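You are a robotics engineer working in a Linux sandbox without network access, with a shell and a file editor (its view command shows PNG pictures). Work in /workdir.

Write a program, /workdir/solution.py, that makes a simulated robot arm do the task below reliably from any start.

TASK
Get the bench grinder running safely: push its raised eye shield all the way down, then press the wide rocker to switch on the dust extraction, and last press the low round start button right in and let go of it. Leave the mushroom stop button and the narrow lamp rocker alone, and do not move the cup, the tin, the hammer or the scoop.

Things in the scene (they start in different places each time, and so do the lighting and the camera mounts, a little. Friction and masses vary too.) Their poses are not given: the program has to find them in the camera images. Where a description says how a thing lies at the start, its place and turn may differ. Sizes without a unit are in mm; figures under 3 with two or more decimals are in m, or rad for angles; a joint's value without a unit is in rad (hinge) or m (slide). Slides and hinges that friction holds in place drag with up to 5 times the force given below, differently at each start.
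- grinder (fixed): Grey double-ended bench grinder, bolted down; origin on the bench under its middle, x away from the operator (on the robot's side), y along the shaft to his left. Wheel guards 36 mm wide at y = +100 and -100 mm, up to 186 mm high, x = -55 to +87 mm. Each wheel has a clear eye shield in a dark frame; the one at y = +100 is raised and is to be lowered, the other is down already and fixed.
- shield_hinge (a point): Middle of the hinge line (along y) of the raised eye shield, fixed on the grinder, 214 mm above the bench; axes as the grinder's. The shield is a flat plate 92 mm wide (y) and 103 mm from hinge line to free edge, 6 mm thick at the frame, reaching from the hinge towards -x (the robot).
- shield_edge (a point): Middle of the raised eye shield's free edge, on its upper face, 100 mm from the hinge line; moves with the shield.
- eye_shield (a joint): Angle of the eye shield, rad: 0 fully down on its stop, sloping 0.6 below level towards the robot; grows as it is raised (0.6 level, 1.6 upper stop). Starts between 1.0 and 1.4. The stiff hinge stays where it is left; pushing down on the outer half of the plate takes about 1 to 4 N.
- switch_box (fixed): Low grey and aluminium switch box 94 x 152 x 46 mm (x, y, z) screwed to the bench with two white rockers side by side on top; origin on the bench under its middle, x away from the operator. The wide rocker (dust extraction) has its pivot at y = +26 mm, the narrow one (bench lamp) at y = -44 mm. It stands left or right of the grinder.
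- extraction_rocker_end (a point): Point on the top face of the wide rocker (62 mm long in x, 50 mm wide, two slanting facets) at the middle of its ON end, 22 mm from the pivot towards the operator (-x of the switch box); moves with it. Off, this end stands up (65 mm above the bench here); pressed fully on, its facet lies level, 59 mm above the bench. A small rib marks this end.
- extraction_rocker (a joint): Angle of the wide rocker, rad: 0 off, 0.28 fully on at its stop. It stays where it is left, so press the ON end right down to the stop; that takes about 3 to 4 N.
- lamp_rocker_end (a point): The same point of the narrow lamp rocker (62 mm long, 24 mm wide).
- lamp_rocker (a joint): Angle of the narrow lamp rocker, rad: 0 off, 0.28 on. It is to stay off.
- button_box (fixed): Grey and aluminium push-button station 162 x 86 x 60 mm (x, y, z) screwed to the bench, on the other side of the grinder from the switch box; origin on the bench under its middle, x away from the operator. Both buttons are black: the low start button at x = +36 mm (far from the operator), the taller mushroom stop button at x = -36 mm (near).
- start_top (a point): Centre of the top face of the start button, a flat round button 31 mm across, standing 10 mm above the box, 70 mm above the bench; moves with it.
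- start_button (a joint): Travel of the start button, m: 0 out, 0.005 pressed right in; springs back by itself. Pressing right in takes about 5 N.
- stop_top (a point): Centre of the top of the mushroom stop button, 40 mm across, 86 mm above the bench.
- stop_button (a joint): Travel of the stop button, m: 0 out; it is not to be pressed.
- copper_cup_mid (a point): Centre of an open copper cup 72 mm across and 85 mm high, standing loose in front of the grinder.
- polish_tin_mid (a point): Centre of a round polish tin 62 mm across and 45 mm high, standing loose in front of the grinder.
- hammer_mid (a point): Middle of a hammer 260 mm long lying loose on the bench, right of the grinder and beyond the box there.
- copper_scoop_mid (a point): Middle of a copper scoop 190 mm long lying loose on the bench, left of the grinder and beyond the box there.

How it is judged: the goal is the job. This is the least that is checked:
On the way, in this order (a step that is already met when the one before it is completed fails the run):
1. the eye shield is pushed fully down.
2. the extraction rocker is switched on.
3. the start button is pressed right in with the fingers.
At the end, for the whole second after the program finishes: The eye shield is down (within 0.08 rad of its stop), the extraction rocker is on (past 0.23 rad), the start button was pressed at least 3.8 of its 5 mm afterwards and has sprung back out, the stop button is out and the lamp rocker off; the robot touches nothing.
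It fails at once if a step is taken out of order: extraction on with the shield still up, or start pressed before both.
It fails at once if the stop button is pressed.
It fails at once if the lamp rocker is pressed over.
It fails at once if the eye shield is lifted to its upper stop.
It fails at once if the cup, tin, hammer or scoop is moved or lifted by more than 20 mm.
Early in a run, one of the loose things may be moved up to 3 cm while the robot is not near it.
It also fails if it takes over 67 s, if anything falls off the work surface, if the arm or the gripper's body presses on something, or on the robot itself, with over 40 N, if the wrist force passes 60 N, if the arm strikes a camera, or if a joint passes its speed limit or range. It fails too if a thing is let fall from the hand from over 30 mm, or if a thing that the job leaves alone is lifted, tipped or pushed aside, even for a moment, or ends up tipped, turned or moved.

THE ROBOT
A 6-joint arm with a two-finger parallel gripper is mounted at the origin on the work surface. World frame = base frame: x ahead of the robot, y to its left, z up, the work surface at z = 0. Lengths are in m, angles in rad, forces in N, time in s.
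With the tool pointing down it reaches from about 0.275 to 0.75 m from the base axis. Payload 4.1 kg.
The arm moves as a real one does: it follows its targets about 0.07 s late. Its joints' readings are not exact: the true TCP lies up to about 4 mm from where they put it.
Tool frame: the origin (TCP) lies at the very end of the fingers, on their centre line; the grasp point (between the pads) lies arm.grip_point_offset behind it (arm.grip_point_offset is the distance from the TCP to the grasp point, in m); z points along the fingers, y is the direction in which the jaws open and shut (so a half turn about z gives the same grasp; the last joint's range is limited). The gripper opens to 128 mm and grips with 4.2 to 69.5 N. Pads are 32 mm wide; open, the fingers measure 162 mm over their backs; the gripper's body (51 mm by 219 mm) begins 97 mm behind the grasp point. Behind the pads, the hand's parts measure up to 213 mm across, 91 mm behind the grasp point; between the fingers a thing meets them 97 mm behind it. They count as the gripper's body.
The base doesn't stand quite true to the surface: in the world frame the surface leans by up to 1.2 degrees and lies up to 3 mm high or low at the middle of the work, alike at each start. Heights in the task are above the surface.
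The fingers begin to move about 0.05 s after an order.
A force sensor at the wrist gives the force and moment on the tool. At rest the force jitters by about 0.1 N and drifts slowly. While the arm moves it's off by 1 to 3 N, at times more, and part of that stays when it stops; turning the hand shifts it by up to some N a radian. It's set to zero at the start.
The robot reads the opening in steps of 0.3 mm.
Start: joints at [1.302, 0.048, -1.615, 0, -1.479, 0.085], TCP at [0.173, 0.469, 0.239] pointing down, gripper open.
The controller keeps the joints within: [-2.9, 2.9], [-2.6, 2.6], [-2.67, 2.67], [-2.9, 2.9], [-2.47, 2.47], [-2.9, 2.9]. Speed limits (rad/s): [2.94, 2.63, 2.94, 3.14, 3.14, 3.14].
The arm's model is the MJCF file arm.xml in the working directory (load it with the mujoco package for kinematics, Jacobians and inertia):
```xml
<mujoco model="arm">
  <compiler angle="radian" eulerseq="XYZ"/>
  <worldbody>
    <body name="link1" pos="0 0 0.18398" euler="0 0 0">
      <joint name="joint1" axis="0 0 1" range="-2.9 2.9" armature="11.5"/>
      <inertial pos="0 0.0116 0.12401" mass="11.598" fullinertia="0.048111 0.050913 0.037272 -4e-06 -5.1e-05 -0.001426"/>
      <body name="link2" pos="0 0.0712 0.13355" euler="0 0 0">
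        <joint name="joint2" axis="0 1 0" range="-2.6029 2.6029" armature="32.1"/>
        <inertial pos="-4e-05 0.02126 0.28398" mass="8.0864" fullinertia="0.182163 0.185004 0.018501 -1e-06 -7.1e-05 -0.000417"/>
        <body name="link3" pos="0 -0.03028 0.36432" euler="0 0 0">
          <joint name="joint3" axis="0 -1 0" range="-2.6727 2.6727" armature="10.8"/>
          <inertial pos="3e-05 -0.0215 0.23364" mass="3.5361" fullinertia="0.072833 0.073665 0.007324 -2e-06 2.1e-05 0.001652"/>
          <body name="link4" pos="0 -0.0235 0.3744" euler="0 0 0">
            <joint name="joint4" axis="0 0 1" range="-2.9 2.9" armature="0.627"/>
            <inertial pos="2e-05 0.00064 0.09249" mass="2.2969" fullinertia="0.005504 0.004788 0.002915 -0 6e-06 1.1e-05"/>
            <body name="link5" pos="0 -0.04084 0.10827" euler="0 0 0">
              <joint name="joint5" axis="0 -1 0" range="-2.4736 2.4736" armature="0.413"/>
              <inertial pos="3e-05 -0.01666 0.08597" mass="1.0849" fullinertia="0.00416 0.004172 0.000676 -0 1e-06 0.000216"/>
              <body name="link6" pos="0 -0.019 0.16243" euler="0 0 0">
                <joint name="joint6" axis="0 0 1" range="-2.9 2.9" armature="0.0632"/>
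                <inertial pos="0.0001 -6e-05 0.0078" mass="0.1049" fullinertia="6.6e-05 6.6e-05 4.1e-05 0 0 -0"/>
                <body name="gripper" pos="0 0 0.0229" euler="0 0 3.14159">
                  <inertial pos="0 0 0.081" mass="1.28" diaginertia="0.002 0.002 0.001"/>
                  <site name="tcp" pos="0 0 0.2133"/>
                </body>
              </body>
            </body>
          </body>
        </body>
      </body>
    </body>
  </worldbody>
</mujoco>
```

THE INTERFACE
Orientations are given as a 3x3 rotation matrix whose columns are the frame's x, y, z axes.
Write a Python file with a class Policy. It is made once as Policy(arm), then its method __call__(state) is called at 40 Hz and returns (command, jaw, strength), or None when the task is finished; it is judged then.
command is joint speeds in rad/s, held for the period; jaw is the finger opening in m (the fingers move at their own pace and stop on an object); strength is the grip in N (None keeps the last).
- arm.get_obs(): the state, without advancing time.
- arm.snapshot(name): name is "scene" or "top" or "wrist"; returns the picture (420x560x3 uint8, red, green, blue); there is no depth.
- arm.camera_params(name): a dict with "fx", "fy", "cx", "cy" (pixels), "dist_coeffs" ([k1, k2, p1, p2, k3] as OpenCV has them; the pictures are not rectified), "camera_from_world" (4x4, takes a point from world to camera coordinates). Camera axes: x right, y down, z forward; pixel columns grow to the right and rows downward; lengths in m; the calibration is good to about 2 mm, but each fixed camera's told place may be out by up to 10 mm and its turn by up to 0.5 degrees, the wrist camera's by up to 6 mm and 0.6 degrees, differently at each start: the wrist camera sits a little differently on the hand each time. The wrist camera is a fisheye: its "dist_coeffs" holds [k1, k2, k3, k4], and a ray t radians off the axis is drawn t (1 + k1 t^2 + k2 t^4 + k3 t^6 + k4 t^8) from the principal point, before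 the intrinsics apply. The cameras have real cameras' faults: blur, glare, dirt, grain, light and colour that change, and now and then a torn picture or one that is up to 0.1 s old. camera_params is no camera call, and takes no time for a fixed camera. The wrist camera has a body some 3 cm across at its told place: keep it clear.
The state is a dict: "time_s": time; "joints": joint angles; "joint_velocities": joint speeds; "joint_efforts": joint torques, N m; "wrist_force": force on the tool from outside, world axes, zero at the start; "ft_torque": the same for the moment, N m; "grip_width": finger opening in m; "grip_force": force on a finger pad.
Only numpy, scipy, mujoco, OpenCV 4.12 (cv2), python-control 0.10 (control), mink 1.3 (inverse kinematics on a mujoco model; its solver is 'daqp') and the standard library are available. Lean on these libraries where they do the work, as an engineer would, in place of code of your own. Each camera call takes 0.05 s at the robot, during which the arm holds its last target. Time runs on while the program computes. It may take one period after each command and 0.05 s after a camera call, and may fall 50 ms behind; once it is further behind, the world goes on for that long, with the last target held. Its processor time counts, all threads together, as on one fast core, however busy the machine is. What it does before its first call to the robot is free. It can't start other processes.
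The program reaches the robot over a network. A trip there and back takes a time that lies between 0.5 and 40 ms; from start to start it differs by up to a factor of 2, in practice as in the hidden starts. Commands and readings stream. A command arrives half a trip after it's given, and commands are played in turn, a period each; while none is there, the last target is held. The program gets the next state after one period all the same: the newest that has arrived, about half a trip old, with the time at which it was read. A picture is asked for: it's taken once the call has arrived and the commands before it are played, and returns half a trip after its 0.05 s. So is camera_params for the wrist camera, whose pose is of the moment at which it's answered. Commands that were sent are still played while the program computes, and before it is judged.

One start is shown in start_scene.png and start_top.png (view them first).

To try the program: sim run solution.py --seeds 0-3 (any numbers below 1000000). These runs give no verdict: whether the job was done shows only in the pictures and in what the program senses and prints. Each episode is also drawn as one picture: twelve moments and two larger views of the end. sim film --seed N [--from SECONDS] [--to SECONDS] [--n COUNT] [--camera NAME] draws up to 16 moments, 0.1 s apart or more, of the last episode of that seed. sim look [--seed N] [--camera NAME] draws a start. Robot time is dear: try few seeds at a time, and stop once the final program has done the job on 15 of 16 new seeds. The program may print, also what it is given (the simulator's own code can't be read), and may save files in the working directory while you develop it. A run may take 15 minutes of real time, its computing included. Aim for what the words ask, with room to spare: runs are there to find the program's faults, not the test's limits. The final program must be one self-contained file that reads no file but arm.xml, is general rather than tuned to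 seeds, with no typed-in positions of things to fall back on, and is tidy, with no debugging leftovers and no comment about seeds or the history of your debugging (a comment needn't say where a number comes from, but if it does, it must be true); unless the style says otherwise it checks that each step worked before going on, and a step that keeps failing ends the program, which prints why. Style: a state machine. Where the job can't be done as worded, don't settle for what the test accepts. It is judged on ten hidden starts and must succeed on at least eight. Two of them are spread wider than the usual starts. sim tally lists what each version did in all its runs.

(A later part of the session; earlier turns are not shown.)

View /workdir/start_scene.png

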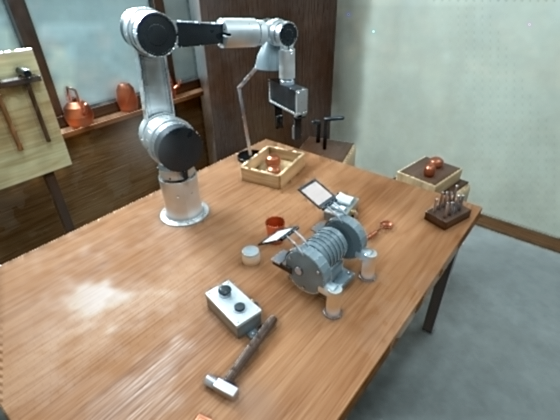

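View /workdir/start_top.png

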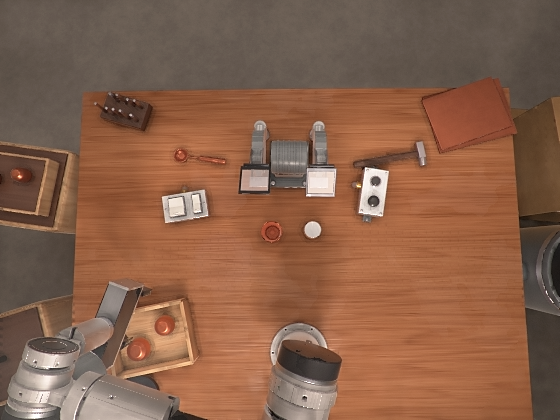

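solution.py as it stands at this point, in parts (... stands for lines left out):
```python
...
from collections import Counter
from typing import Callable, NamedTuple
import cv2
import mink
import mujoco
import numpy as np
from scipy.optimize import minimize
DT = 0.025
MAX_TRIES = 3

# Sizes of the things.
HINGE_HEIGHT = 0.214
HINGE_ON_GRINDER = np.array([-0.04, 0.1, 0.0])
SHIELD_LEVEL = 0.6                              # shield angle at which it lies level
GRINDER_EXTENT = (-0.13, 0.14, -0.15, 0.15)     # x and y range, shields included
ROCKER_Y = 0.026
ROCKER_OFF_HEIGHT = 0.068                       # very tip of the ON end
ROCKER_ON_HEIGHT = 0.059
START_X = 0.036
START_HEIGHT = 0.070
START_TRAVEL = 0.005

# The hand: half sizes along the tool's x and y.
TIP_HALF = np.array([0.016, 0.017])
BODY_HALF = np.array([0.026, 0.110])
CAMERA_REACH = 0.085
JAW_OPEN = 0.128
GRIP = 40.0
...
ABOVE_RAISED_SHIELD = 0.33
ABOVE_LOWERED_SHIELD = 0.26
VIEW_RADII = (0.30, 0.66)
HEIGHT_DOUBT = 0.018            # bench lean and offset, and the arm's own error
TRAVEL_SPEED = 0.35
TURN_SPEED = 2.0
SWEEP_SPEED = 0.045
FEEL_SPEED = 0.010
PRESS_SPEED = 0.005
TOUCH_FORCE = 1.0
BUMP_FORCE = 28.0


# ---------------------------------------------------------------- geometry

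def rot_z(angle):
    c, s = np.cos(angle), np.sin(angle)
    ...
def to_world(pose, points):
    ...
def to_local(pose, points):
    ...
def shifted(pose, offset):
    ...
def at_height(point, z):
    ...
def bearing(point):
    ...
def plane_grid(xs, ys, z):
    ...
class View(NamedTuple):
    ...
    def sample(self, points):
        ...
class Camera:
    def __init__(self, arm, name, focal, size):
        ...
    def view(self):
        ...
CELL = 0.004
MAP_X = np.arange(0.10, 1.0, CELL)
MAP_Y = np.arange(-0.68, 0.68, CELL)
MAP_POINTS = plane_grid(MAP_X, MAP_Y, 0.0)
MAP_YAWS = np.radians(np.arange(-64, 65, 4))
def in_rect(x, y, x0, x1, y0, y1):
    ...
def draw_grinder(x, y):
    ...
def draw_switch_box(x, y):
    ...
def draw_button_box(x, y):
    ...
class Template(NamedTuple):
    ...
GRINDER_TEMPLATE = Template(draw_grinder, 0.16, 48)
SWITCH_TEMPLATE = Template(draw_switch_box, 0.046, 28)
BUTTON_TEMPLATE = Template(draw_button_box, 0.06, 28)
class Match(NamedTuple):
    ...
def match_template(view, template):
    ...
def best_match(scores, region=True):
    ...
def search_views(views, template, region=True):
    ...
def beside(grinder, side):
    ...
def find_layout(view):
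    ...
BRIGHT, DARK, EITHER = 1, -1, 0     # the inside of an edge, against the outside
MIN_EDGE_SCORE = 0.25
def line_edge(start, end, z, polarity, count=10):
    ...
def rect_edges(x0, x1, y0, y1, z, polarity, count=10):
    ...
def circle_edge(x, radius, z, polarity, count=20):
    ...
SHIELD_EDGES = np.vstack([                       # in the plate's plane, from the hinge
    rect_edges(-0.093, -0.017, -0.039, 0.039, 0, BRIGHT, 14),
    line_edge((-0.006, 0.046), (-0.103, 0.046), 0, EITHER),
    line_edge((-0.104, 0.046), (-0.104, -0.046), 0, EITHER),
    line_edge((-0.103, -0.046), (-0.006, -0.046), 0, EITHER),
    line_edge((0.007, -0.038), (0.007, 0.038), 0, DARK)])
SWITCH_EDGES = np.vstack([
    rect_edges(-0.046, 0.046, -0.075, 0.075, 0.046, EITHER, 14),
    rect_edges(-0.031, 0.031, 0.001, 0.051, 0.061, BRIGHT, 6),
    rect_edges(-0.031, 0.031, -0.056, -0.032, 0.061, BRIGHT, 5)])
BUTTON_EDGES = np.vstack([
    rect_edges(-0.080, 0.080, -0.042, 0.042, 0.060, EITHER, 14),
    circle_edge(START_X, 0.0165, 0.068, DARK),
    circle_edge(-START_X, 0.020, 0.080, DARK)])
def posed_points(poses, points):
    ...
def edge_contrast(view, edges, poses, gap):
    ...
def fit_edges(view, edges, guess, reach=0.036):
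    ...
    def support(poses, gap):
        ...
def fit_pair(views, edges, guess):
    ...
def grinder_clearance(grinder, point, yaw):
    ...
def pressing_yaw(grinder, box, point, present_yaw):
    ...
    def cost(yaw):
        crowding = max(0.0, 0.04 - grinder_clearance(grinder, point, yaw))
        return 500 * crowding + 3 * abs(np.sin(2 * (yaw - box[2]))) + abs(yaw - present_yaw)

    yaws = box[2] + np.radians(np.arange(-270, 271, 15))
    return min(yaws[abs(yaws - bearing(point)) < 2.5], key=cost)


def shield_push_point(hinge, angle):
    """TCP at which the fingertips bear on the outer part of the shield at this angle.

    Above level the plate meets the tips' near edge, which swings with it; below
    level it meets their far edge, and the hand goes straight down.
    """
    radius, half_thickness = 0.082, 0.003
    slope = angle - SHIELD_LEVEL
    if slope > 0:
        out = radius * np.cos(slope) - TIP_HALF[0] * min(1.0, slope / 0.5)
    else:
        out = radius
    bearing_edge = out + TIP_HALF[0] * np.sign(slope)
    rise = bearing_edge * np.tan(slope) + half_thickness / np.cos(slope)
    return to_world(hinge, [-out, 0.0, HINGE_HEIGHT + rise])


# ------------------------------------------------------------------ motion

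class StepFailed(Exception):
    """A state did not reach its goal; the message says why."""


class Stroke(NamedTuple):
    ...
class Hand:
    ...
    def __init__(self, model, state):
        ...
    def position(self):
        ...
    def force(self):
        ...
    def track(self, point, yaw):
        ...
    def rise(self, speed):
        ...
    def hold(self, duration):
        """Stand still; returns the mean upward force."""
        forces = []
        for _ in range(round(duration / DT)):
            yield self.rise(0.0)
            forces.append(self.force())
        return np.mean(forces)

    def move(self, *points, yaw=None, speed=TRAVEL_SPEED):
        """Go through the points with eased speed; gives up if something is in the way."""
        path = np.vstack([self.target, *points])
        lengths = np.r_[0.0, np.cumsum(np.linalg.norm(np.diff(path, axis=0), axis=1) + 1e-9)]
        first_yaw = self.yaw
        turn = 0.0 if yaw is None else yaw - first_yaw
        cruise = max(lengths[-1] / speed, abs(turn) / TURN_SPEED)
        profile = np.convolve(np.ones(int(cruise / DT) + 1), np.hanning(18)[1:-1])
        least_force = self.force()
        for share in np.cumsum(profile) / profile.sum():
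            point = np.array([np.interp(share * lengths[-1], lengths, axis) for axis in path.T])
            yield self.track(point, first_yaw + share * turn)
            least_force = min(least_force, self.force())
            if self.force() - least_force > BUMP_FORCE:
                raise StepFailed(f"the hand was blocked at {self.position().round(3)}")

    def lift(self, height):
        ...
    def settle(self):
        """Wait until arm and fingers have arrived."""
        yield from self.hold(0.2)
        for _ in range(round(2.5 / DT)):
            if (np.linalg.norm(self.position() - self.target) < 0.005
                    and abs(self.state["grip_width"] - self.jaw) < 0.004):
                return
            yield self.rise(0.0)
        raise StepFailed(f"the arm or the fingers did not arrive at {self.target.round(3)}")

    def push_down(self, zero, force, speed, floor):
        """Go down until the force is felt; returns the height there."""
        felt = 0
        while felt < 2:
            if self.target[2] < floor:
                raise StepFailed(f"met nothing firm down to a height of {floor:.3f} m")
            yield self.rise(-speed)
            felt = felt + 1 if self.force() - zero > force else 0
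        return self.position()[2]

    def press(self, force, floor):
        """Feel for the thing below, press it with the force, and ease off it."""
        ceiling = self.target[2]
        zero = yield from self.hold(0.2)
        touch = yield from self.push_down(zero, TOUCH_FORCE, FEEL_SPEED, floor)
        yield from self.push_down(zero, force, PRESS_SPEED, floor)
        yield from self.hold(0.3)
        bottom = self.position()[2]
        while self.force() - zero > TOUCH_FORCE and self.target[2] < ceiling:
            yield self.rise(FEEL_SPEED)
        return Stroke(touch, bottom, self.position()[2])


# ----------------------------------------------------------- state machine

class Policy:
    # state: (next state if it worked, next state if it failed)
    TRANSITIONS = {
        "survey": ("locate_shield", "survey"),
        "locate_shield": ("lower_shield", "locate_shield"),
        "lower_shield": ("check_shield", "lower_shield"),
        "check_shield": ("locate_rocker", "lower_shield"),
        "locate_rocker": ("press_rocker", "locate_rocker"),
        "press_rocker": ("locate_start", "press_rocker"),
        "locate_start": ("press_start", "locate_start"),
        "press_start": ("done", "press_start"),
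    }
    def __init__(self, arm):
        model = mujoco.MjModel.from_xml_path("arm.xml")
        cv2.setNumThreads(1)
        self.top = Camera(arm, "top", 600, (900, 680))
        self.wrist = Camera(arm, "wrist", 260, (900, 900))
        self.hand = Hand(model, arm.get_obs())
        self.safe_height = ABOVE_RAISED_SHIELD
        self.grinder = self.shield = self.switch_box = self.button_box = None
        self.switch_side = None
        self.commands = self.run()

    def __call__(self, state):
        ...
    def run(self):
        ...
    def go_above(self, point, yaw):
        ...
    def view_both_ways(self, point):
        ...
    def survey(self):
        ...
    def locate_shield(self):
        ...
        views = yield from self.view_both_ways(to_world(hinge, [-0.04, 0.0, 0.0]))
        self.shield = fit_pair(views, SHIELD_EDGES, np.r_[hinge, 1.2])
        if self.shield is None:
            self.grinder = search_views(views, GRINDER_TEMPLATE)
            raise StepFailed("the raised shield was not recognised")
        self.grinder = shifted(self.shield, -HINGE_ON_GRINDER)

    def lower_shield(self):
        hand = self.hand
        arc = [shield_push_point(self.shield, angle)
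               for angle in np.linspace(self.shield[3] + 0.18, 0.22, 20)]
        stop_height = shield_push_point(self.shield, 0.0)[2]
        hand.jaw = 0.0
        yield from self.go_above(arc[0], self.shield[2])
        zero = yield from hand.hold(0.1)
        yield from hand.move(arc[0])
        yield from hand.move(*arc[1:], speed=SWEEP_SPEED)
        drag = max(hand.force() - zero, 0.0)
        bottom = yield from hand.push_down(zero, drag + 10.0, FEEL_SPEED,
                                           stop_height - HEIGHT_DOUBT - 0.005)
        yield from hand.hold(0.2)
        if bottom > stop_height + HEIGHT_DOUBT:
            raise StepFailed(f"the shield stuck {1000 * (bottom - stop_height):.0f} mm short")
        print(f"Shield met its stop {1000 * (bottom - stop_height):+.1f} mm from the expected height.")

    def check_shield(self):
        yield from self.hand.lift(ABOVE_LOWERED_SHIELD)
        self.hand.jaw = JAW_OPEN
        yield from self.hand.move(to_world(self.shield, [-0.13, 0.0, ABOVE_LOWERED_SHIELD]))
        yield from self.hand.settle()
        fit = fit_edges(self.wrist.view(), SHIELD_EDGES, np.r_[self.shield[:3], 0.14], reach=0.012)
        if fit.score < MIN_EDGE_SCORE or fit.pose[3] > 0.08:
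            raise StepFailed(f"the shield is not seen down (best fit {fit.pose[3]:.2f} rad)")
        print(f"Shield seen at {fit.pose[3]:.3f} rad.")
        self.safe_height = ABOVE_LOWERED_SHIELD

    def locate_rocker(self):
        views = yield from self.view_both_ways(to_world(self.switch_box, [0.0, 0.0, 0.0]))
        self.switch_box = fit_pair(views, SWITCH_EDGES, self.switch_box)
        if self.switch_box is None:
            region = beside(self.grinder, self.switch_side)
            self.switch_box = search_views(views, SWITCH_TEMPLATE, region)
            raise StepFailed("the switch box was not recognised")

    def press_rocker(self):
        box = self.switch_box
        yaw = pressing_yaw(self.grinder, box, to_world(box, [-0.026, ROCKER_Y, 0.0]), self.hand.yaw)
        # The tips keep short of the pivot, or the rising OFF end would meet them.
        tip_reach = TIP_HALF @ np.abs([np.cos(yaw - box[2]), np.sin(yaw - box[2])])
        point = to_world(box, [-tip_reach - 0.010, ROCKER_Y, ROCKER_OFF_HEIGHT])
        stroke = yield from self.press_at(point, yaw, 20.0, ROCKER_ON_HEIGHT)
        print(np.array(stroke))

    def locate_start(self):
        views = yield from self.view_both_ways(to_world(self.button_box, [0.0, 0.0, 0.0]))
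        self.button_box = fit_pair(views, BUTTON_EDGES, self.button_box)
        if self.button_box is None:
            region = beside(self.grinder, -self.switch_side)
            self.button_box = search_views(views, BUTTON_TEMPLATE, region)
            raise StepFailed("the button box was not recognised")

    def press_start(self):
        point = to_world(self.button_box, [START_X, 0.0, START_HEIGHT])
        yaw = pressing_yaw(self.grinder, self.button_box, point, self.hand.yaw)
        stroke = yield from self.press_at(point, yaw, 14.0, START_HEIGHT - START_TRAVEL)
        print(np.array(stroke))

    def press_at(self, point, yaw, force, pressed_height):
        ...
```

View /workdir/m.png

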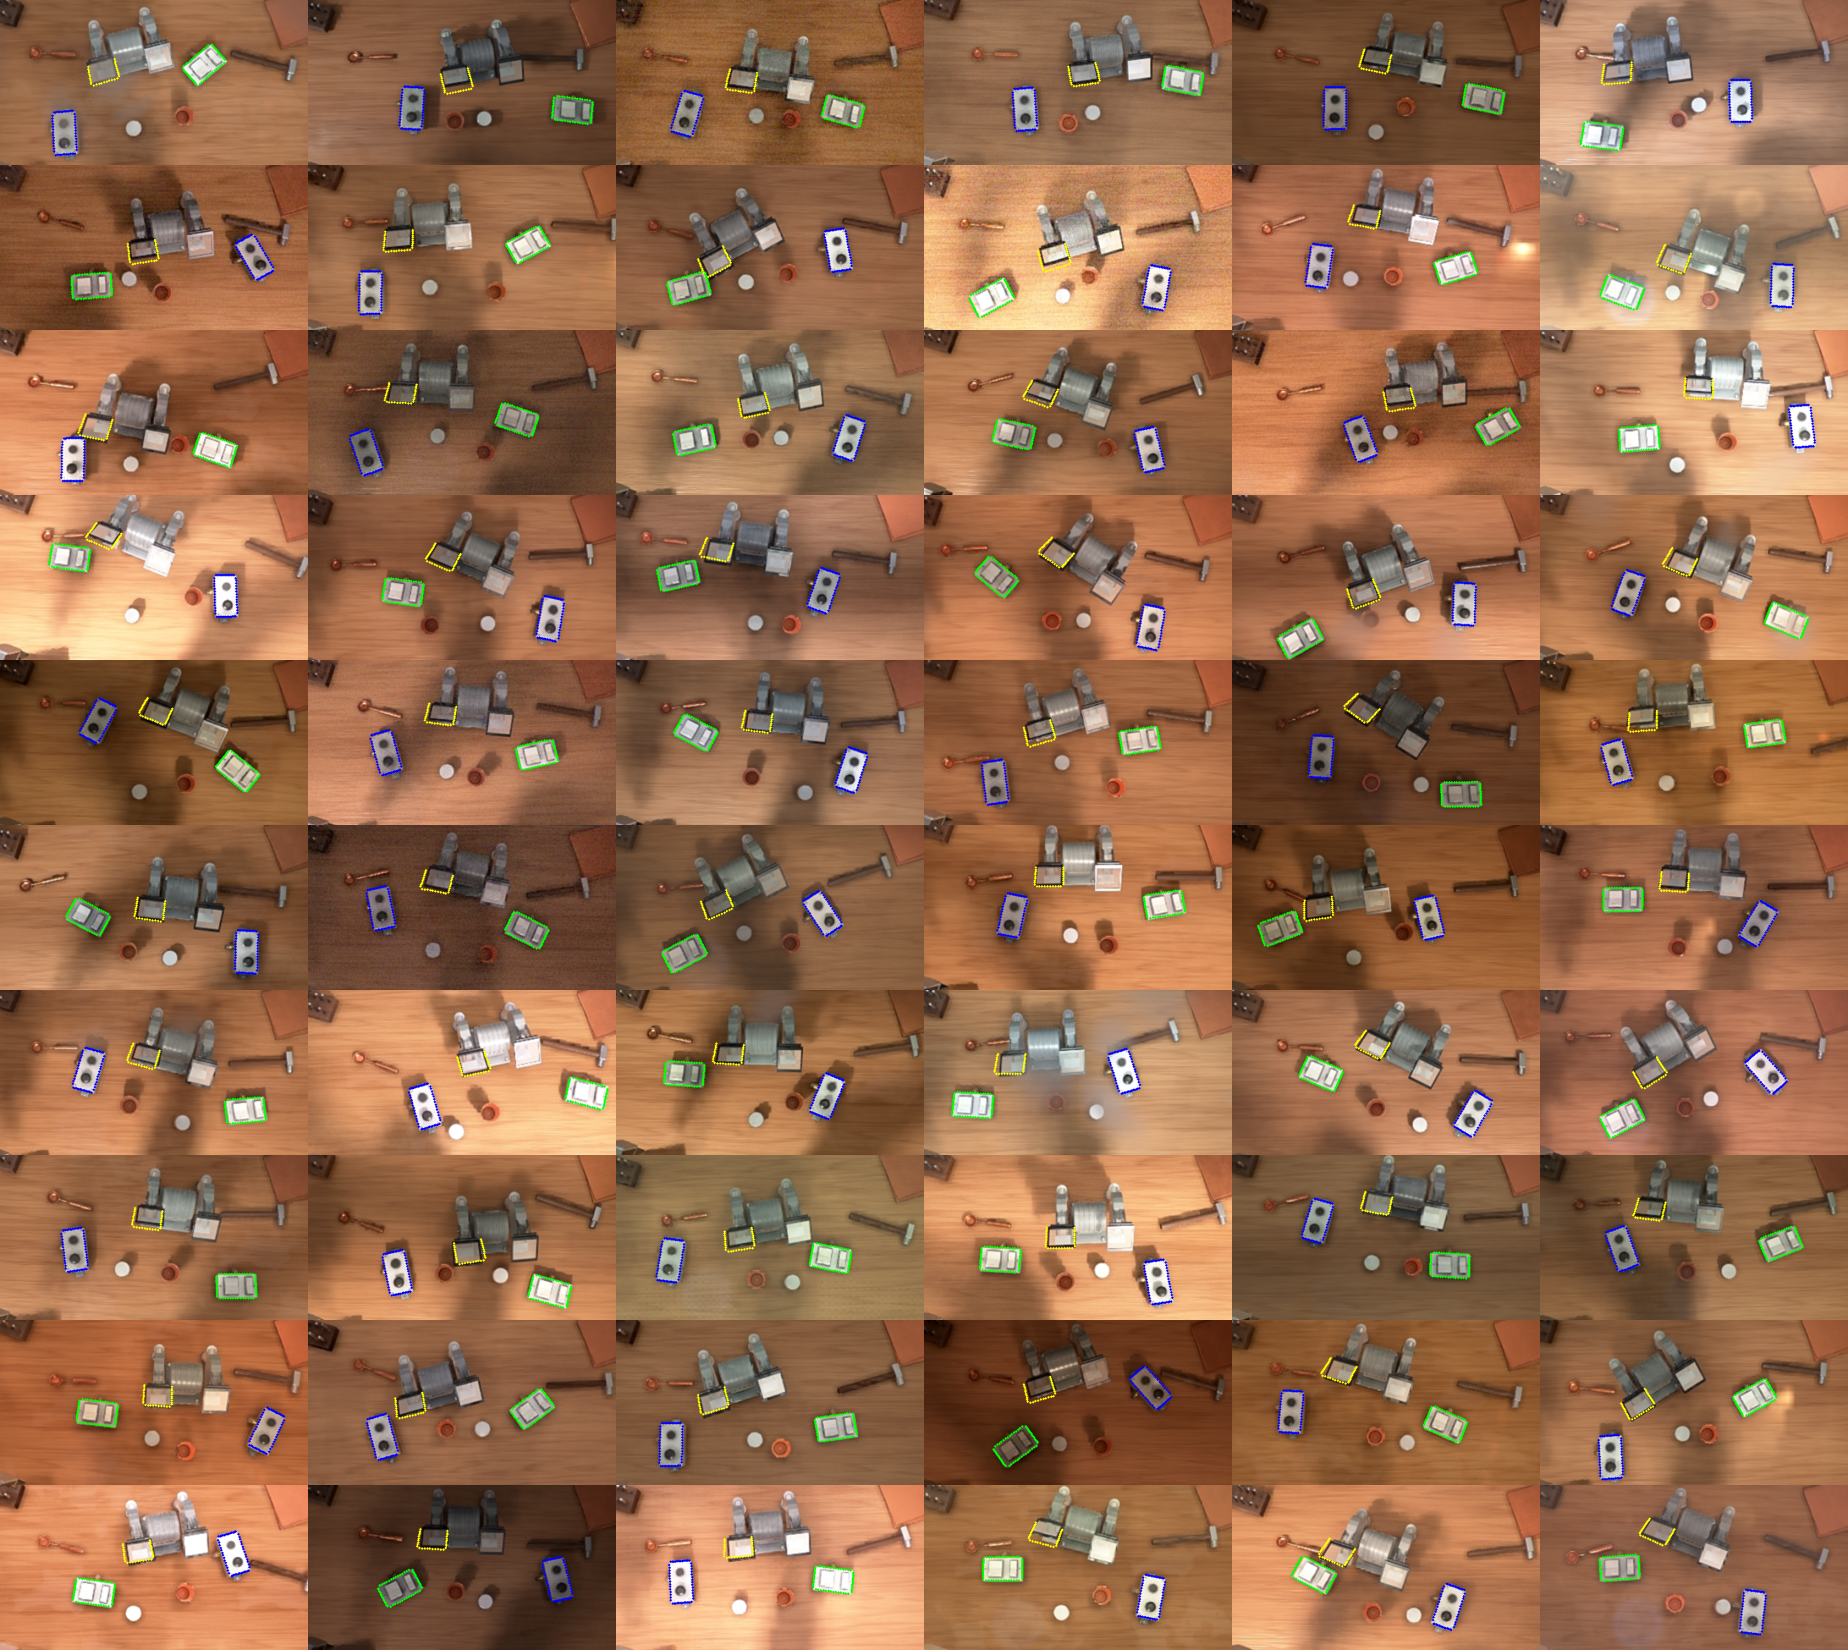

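```bash
cd /workdir; cat > pl.py <<'E'
import pickle,sys,numpy as np,matplotlib; matplotlib.use('Agg'); import matplotlib.pyplot as P
from solution import *
F=sys.argv[1:]; fig,ax=P.subplots(len(F),4,figsize=(20,min(4.5,18/len(F))*len(F)),squeeze=False); rows=[]
for a,f in zip(ax,F):
    log,fits=pickle.load(open(f,'rb')); n=np.array([l[0] for l in log]); L=np.array([l[1:] for l in log])
    for k,(s,zm) in enumerate((('lower_shield',.3),('press_rocker',.09),('press_start',.092))):
        X=L[(n==s)&(L[:,6]<zm)]; a[k].plot(X[:,6]*1e3,X[:,9],'.-',ms=3); a[k].plot(X[:,3]*1e3,X[:,9],lw=.6); a[k].grid(); a[k].set_title(f+s)
        if len(X): a[k].plot(X[:,6]*1e3,X[:,7:9]-X[0,7:9],lw=.5)
    a[3].plot(L[:,0],L[:,7:10]); a[3].plot(L[:,0],L[:,6]*100,'k'); a[3].grid()
    r=[]
    for im,pr,e,g,p in fits[:7]:
        im=(np.exp(im.astype('f4'))-10).clip(0,255).astype('u1'); U=cv2.perspectiveTransform(posed_points(p[None],e[:,:3]),pr)[0]; c=U.mean(0).astype(int)-70
        im=cv2.resize(im[c[1]:c[1]+140,c[0]:c[0]+140,::-1],None,fx=2,fy=2)
        for u in (U-c+.5)*2: cv2.circle(im,(int(u[0]),int(u[1])),1,(0,255,0),-1)
        r.append(im)
    rows.append(np.hstack(r+[r[0]*0]*(7-len(r))))
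P.tight_layout(); P.savefig('m.png',dpi=90); cv2.imwrite('m0.png',np.vstack(rows))
E
python pl.py data/r_98410.pkl data/r_12656.pkl
```

View /workdir/m.png

View /workdir/m0.png

View /workdir/pics/film_8_2.png

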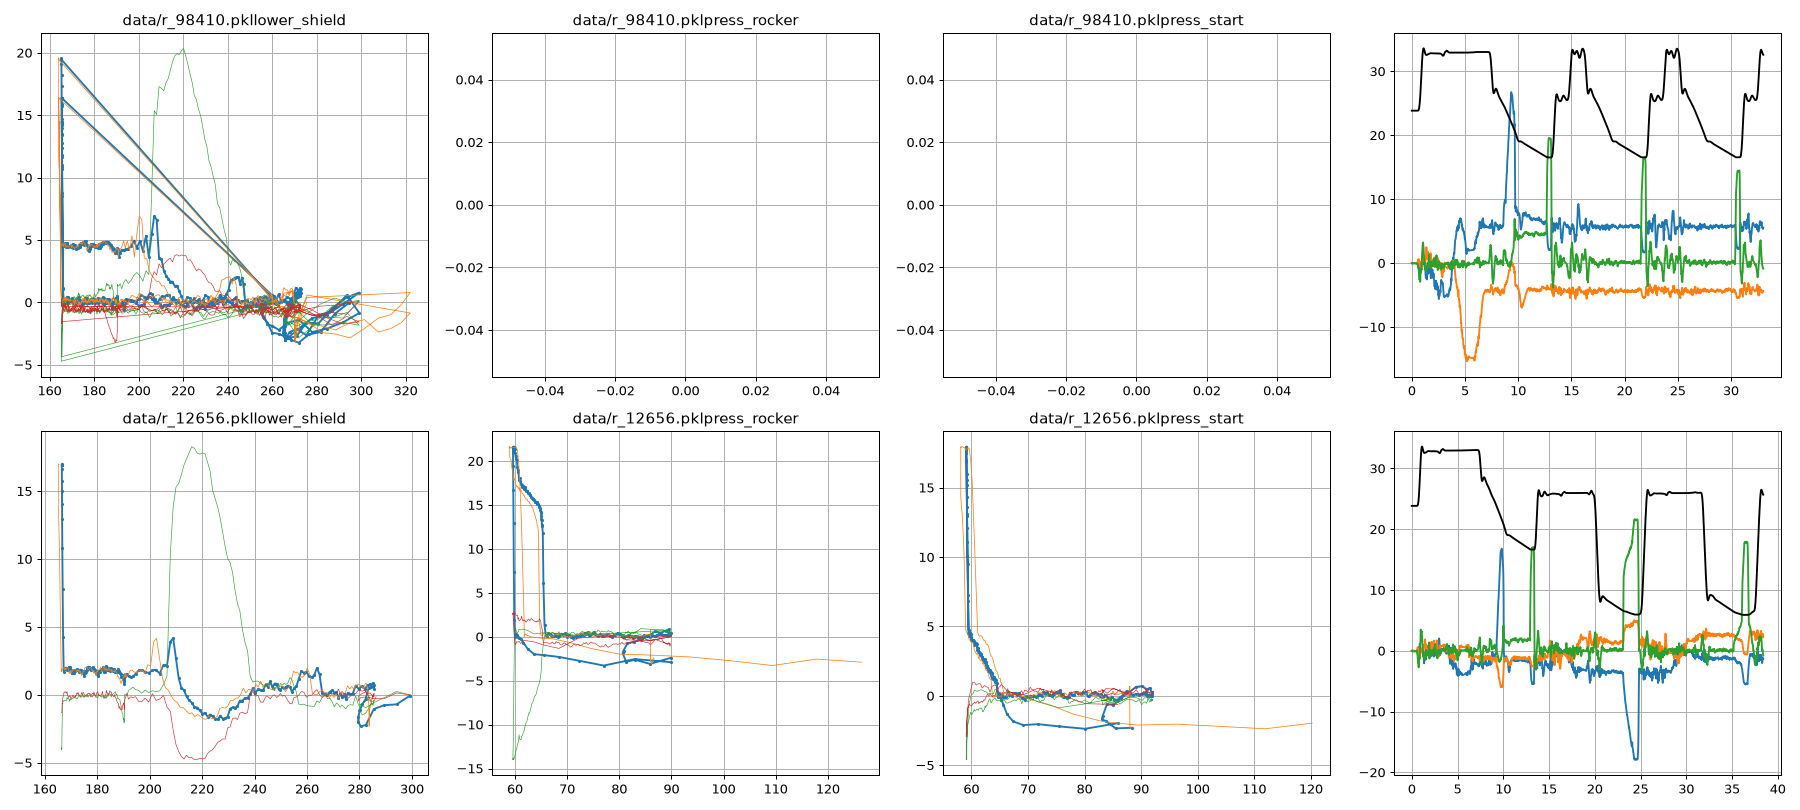

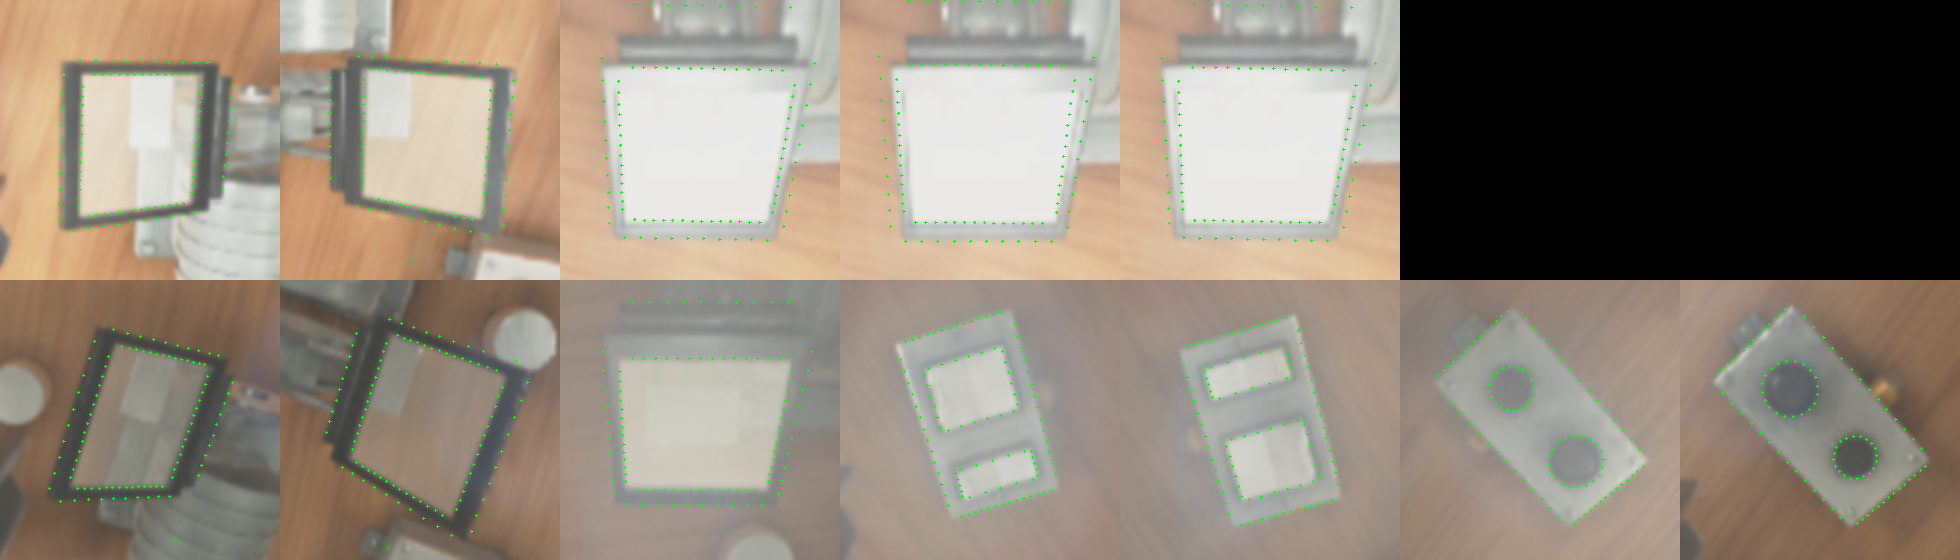

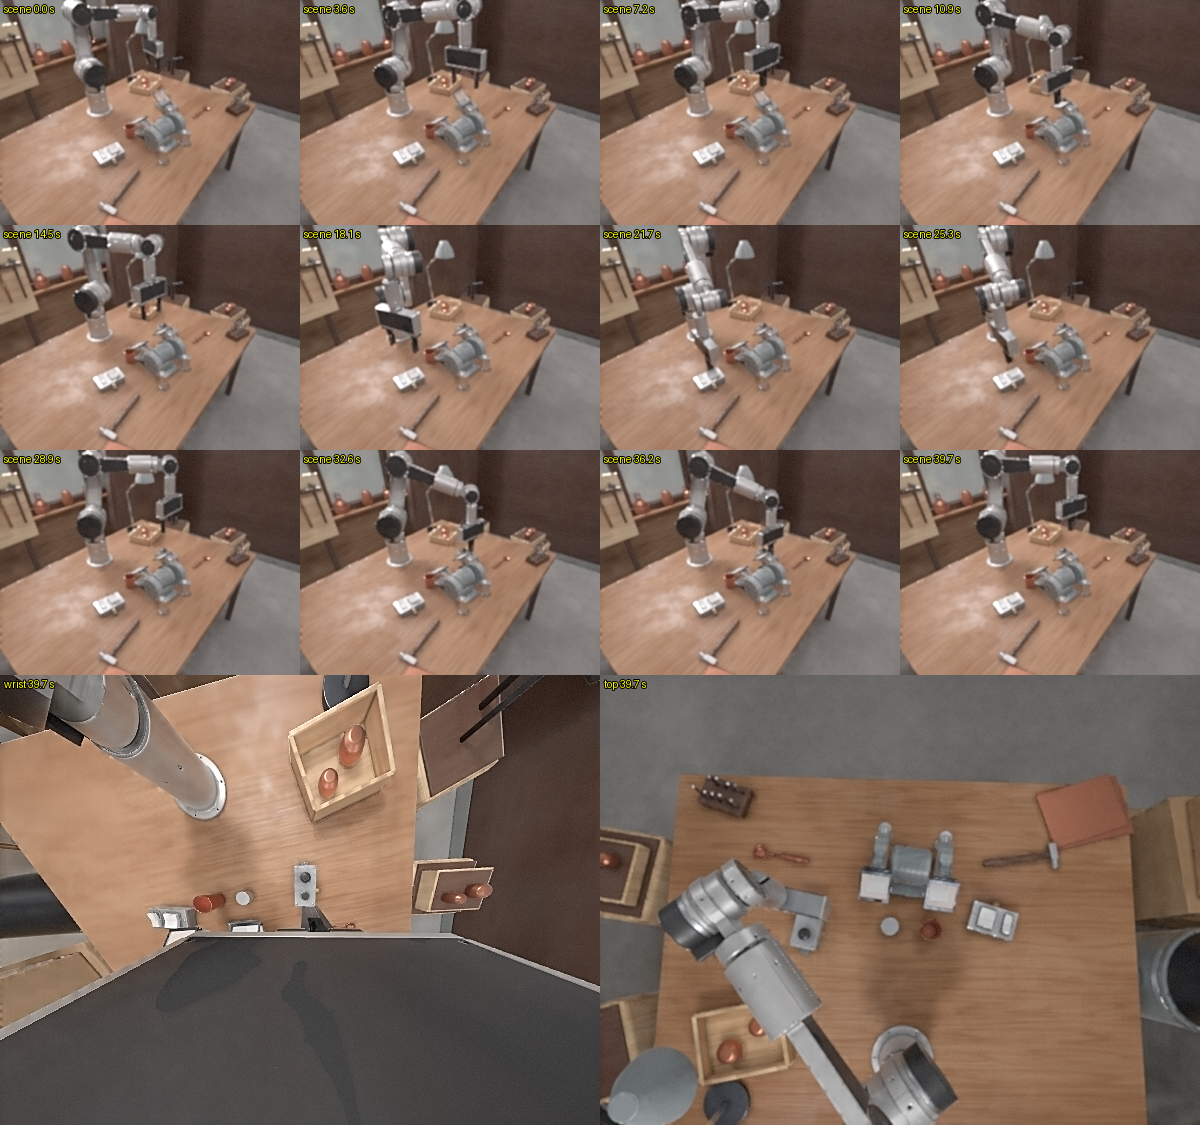

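```bash
cd /workdir; python - <<'E'
import pickle,numpy as np
from scipy.signal import find_peaks
for f in ('98410','12656'):
    log,_=pickle.load(open(f'data/r_{f}.pkl','rb')); L=np.array([l[1:] for l in log]); e=L[:,6]
    i=np.sort(np.r_[find_peaks(e,prominence=.0005)[0],find_peaks(-e,prominence=.0005)[0]]); print([(round(L[k,0],2),round(1e3*(e[k]-L[k,3]),1)) for k in i][:30].__repr__().replace('np.float64',''))
s=open('solution.py').read()
def cut(a,b,new):
    global s
    i=s.index(a); j=s.index(b,i) if b else len(s); s=s[:i]+new+s[j:]
cut('def shield_push_point','# ------------------------------------------------------------------ motion','''def shield_push_point(hinge, angle):
    """TCP at which the fingertips bear on the outer part of the pane at this angle.

    Above level the pane meets the tips' near edge, which swings with it and so
    keeps off the frame's lip. Below level it meets their far edge, which slides
    outwards for more leverage.
    """
    radius, pane_half_thickness = 0.080, 0.001
    slope = angle - SHIELD_LEVEL
    out = radius * np.cos(max(slope, 0.0)) - TIP_HALF[0] + np.interp(-slope, [0.08, 0.35], [0, 0.012])
    bearing_edge = out + TIP_HALF[0] * np.sign(slope)
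    rise = bearing_edge * np.tan(slope) + pane_half_thickness / np.cos(slope)
    return to_world(hinge, [-out, 0.0, HINGE_HEIGHT + rise])


''')
cut('    def push_down','# ----------------------------------------------------------- state','''    def press(self, zero, velocity, floor, breakaway=0.0):
        """Feel downwards, push what is met at the velocity to a hard stop, and ease off.

        A stop is a steep rise of force with depth. Friction rises as steeply before
        it breaks away, so the first `breakaway` of travel does not count.
        """
        depths, forces, touch = [], [], None
        while True:
            height, force = self.position()[2], self.force() - zero
            depths.append(max([-height, *depths[-1:]]))
            forces.append(force)
            if touch is None and len(forces) > 3 and min(forces[-3:]) > TOUCH_FORCE:
                touch = -depths[-3]
            if touch is not None:
                rise = force - np.interp(depths[-1] - STOP_DEPTH, depths, forces)
                if force > FORCE_LIMIT or (rise > STOP_FORCE and touch - height >= breakaway):
                    break
            if self.target[2] < floor:
                raise StepFailed(f"met no stop down to a height of {floor:.3f} m")
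            yield self.creep(velocity if force > TOUCH_FORCE else FEEL_SPEED * DOWN)
        yield from self.hold(0.3)
        bottom = self.position()[2]
        while self.force() - zero > TOUCH_FORCE and self.target[2] < bottom + 0.012:
            yield self.creep(-FEEL_SPEED * DOWN)
        return Stroke(touch, bottom, self.position()[2])


''')
cut('    def rise(','    def hold','''    def creep(self, velocity):
        return self.track(self.target + velocity * DT, self.yaw)

''')
s=s.replace('self.rise(0.0)','self.creep(0.0)').replace('BUMP_FORCE = 28.0','''STOP_FORCE, STOP_DEPTH = 10.0, 0.0008     # a hard stop: this much more force in this travel
FORCE_LIMIT = 32.0
DOWN = np.array([0.0, 0.0, -1.0])
# Speeding up over one period of the arm's sway keeps it from ringing.
EASING = np.convolve(np.ones(23), np.ones(7))''').replace('BUMP_FORCE','FORCE_LIMIT').replace('np.hanning(18)[1:-1]','EASING')
s=s.replace('''("check_shield", "lower_shield"),
        "check_shield": ("locate_rocker", "lower_shield"),''','''("locate_rocker", "lower_shield"),''')
cut('    def lower_shield','    def locate_rocker','''    def lower_shield(self):
        hand = self.hand
        arc = [shield_push_point(self.shield, angle)
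               for angle in np.linspace(self.shield[3] + 0.18, 0.24, 20)]
        stop_height = shield_push_point(self.shield, 0.0)[2]
        hand.jaw = 0.0
        yield from self.go_above(arc[0], self.shield[2])
        zero = yield from hand.hold(0.2)
        yield from hand.move(arc[0])
        yield from hand.move(*arc[1:], speed=SWEEP_SPEED)
        stroke = yield from hand.press(zero, FEEL_SPEED * DOWN, stop_height - 1.5 * HEIGHT_DOUBT)
        excess = stroke.release - stop_height
        if excess > HEIGHT_DOUBT:
            raise StepFailed(f"the shield stayed {1000 * excess:.0f} mm above its stop")
        print(f"Shield down on its stop, {1000 * excess:+.1f} mm from the expected height.")
        self.safe_height = ABOVE_LOWERED_SHIELD

''')
cut('        stroke = yield from self.press_at(point, yaw, 20','    def locate_start','''        # The pivot lies below the face, so the end swings outwards as it goes down.
        direction = rot_z(box[2]) @ [-0.45, 0.0, -1.0]
        stroke = yield from self.press_at(point, yaw, direction, ROCKER_TRAVEL)
        self.rocker_top = max(self.rocker_top, stroke.touch)
        travel = self.rocker_top - stroke.bottom
        if travel < 0.85 * ROCKER_TRAVEL:
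            raise StepFailed(f"the rocker's end went down only {1000 * travel:.1f} mm")
        print(f"Extraction on: the rocker's end went down {1000 * travel:.1f} mm to its stop.")

''')
cut('        stroke = yield from self.press_at(point, yaw, 14',None,'''        stroke = yield from self.press_at(point, yaw, DOWN, START_TRAVEL)
        travel, rebound = stroke.touch - stroke.bottom, stroke.release - stroke.bottom
        felt = f"felt going in {1000 * travel:.1f} mm and coming out {1000 * rebound:.1f} mm"
        if travel < 0.7 * START_TRAVEL or rebound < 0.6 * START_TRAVEL:
            raise StepFailed(f"the start button was only {felt}")
        print(f"Start pressed to its stop and let go: {felt}.")

    def press_at(self, point, yaw, direction, travel):
        hand = self.hand
        hand.jaw = 0.0
        yield from self.go_above(point, yaw)
        yield from hand.move(point - HEIGHT_DOUBT * DOWN)
        yield from hand.settle()
        zero = yield from hand.hold(0.3)
        floor = point[2] - travel - HEIGHT_DOUBT - 0.004
        return (yield from hand.press(zero, PRESS_SPEED * direction, floor, breakaway=0.0025))
''')
s=s.replace('ROCKER_OFF_HEIGHT = 0.068','ROCKER_OFF_HEIGHT = 0.067').replace('ROCKER_ON_HEIGHT = 0.059','ROCKER_TRAVEL = 0.008')
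s=s.replace("        self.switch_side = None\n","        self.switch_side = None\n        self.rocker_top = -np.inf\n")
open('solution.py','w').write(s)
E
cat solution.py devtail.py > dev.py; sim run dev.py --seeds 0,2,18 | tee out.txt; python pl.py $(grep -o 'data/r_[0-9]*.pkl' out.txt)
```

View /workdir/m.png

```text
[((1.12), (6.0)), ((1.37), (-4.3)), ((1.79), (-1.6)), ((2.94), (-5.5)), ((3.3), (2.4)), ((5.22), (-0.7)), ((6.92), (0.5)), ((7.7), (-4.4)), ((7.9), (4.6)), ((12.98), (1.2)), ((13.62), (4.2)), ((13.95), (-6.8)), ((14.25), (2.1)), ((14.58), (-6.3)), ((15.11), (3.9)), ((15.31), (-3.3)), ((15.51), (2.0)), ((15.76), (-8.8)), ((16.06), (5.7)), ((16.58), (-5.1)), ((16.78), (4.4)), ((21.78), (1.3)), ((22.51), (4.8)), ((22.83), (-6.7)), ((23.13), (2.1)), ((23.48), (-7.6)), ((23.98), (3.9)), ((24.18), (-3.3)), ((24.38), (2.0)), ((24.63), (-8.8))]
[((1.12), (6.0)), ((1.38), (-4.5)), ((1.82), (-1.3)), ((3.05), (-4.8)), ((3.4), (2.1)), ((4.3), (-0.5)), ((6.98), (0.5)), ((7.71), (-4.2)), ((7.91), (4.0)), ((13.26), (1.0)), ((13.88), (4.4)), ((14.18), (-6.0)), ((14.51), (1.9)), ((14.87), (-4.1)), ((15.49), (-1.3)), ((16.32), (-4.9)), ((16.68), (1.6)), ((19.38), (-2.7)), ((19.62), (3.4)), ((20.6), (-5.4)), ((20.88), (3.9)), ((24.45), (0.6)), ((25.8), (4.9)), ((26.1), (-4.4)), ((26.5), (-0.8)), ((27.85), (-3.8)), ((28.21), (1.8)), ((29.66), (-0.5)), ((30.94), (0.9)), ((32.37), (-4.9))]
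seed 0: ran (45.28 s, 0.43 s of it while the program computed)
  peaks (forces smoothed over 0.04 s; joint_speed as a share of its limit): {'wrist_N': 22.59, 'joint_speed': 0.63}
  printed:
       fit 0.78 [0.6088 0.1824 0.2394 1.1065] [-0.0012  0.0013 -0.0399 -0.0935]
       fit 0.77 [0.6077 0.187  0.2791 1.1245] [-0.0011  0.0046  0.0397  0.018 ]
    Shield down on its stop, -4.7 mm from the expected height.
       fit 0.6 [ 0.6188 -0.2038  0.6923] [-0.0092 -0.0038 -0.0059]
       fit 0.62 [ 0.6214 -0.1997  0.6829] [ 0.0025  0.0041 -0.0094]
    Extraction on: the rocker's end went down 8.6 mm to its stop.
       fit 0.69 [0.3553 0.3332 0.0976] [-0.0127 -0.0028  0.0278]
       fit 0.73 [0.3571 0.3289 0.1028] [ 0.0018 -0.0043  0.0052]
    Start pressed to its stop and let go: felt going in 5.2 mm and coming out 5.0 mm.
    data/r_98290.pkl {'survey': 0.1, 'locate_shield': 6.4, 'lower_shield': 15.1, 'locate_rocker': 20.7, 'press_rocker': 28.4, 'locate_start': 34.9, 'press_start': 44.0}
seed 2: ran (45.01 s, 0.37 s of it while the program computed)
  peaks (forces smoothed over 0.04 s; joint_speed as a share of its limit): {'wrist_N': 32.18, 'joint_speed': 0.63}
  printed:
       fit 0.73 [ 0.5768  0.0883 -0.1261  1.299 ] [-0.0136 -0.0082  0.0136  0.099 ]
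       fit 0.76 [ 0.5728  0.0938 -0.1205  1.3594] [-0.004   0.0054  0.0056  0.0604]
    Shield down on its stop, -3.2 mm from the expected height.
       fit 0.67 [ 0.4433 -0.2952 -0.2754] [-0.0127 -0.0032  0.0039]
       fit 0.69 [ 0.4444 -0.2876 -0.2824] [ 0.0011  0.0077 -0.007 ]
    Extraction on: the rocker's end went down 7.4 mm to its stop.
       fit 0.57 [ 0.4215  0.3119 -0.2093] [-0.0145 -0.0041  0.0001]
       fit 0.63 [ 0.4265  0.3095 -0.2079] [ 0.0049 -0.0025  0.0015]
    Start pressed to its stop and let go: felt going in 4.8 mm and coming out 5.2 mm.
    data/r_13101.pkl {'survey': 0.1, 'locate_shield': 6.5, 'lower_shield': 15.2, 'locate_rocker': 20.9, 'press_rocker': 28.1, 'locate_start': 34.6, 'press_start': 43.7}
seed 18: ran (45.08 s, 0.38 s of it while the program computed)
  peaks (forces smoothed over 0.04 s; joint_speed as a share of its limit): {'wrist_N': 23.7, 'joint_speed': 0.63}
  printed:
       fit 0.76 [ 0.6898  0.1744 -0.3555  1.3808] [ 0.0017 -0.0052  0.0634  0.1808]
       fit 0.75 [ 0.6851  0.1787 -0.3685  1.4147] [-0.0047  0.0043 -0.013   0.034 ]
    Shield down on its stop, -4.1 mm from the expected height.
       fit 0.72 [ 0.5994  0.3606 -0.0952] [-0.0046 -0.0034 -0.0254]
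       fit 0.7 [ 0.6013  0.3568 -0.0933] [ 0.0019 -0.0038  0.0019]
    Extraction on: the rocker's end went down 7.4 mm to its stop.
       fit 0.7 [ 0.4585 -0.2618  0.0213] [-0.0055 -0.0098 -0.0486]
       fit 0.69 [ 0.4611 -0.2548  0.0322] [0.0026 0.0071 0.011 ]
    Start pressed to its stop and let go: felt going in 5.2 mm and coming out 5.3 mm.
    data/r_68866.pkl {'survey': 0.1, 'locate_shield': 6.5, 'lower_shield': 15.3, 'locate_rocker': 20.3, 'press_rocker': 28.4, 'locate_start': 35.1, 'press_start': 43.8}
seed 0 drawn, picture: /workdir/pics/film_11_0.png
seed 2 drawn, picture: /workdir/pics/film_11_2.png
seed 18 drawn, picture: /workdir/pics/film_11_18.png
3 run
```

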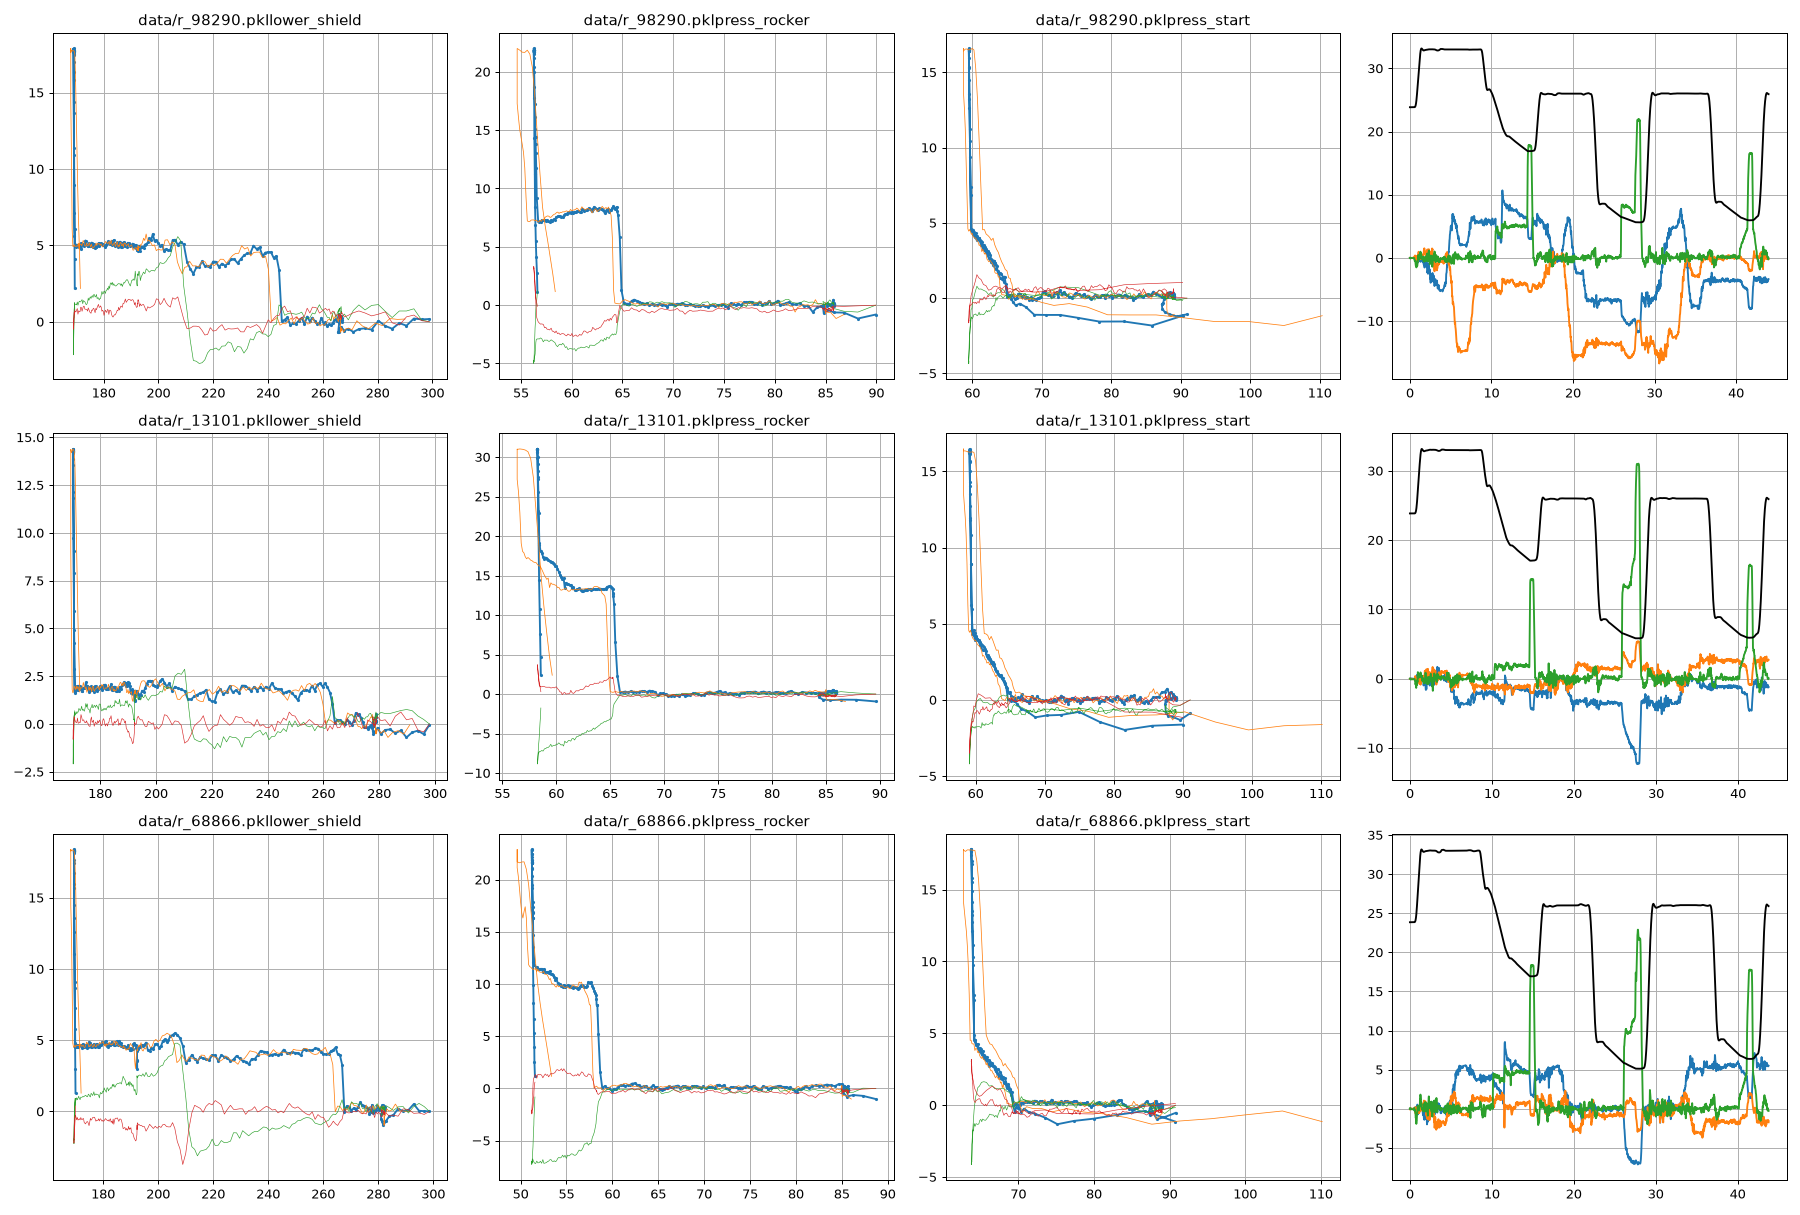

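```bash
cd /workdir; python - <<'E'
import pickle,numpy as np
for f in ('98290','13101','68866'):
    log,F=pickle.load(open(f'data/r_{f}.pkl','rb')); print([l[11] for l in log if l[0]=='press_rocker'][-1]-F[2][4][2])
E
cat solution.py > exp.py; cat >> exp.py <<'E'
_P=Policy
class Policy(_P):
    TRANSITIONS={**_P.TRANSITIONS,'press_rocker':('probe','probe'),'probe':('done','done')}
    def probe(s):
        h=s.hand; b=s.switch_box; y0=h.yaw; print('z',h.position()[2])
        y1=min((y0+np.pi/2,y0-np.pi/2),key=lambda y:abs(y-bearing(b)))
        for x,y in((-.027,y0),(-.036,y0),(-.020,y0),(-.013,y0),(-.036,y1),(-.026,y1)):
            yield from h.lift(.068); yield from h.move(to_world(b,[x,ROCKER_Y,.068]),yaw=y); yield from h.settle(); z=yield from h.hold(.3)
            st=yield from h.press(z,PRESS_SPEED*DOWN,.045,.0025); print(x,round(y-b[2],2),np.round(np.array(st)*1e3,2))
E
sim run exp.py --seeds 18
```

```text
-3.1462797215362017
-1.5743019777997038
1.5717427596072102
seed 18: ran (64.04 s, 0.33 s of it while the program computed)
  peaks (forces smoothed over 0.04 s; joint_speed as a share of its limit): {'wrist_N': 36.69, 'joint_speed': 0.63}
  printed:
    Shield down on its stop, -4.1 mm from the expected height.
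    Extraction on: the rocker's end went down 7.4 mm to its stop.
    z 0.05162015207683954
    -0.027 1.57 [51.43 51.05 51.55]
    -0.036 1.57 [51.46 50.93 51.59]
    -0.02 1.57 [51.46 51.07 51.64]
    -0.013 1.57 [52.18 51.59 52.31]
    -0.036 -0.0 [51.66 50.87 51.67]
    -0.026 -0.0 [51.52 51.   51.69]
seed 18 drawn, picture: /workdir/pics/film_12_18.png
1 run
```

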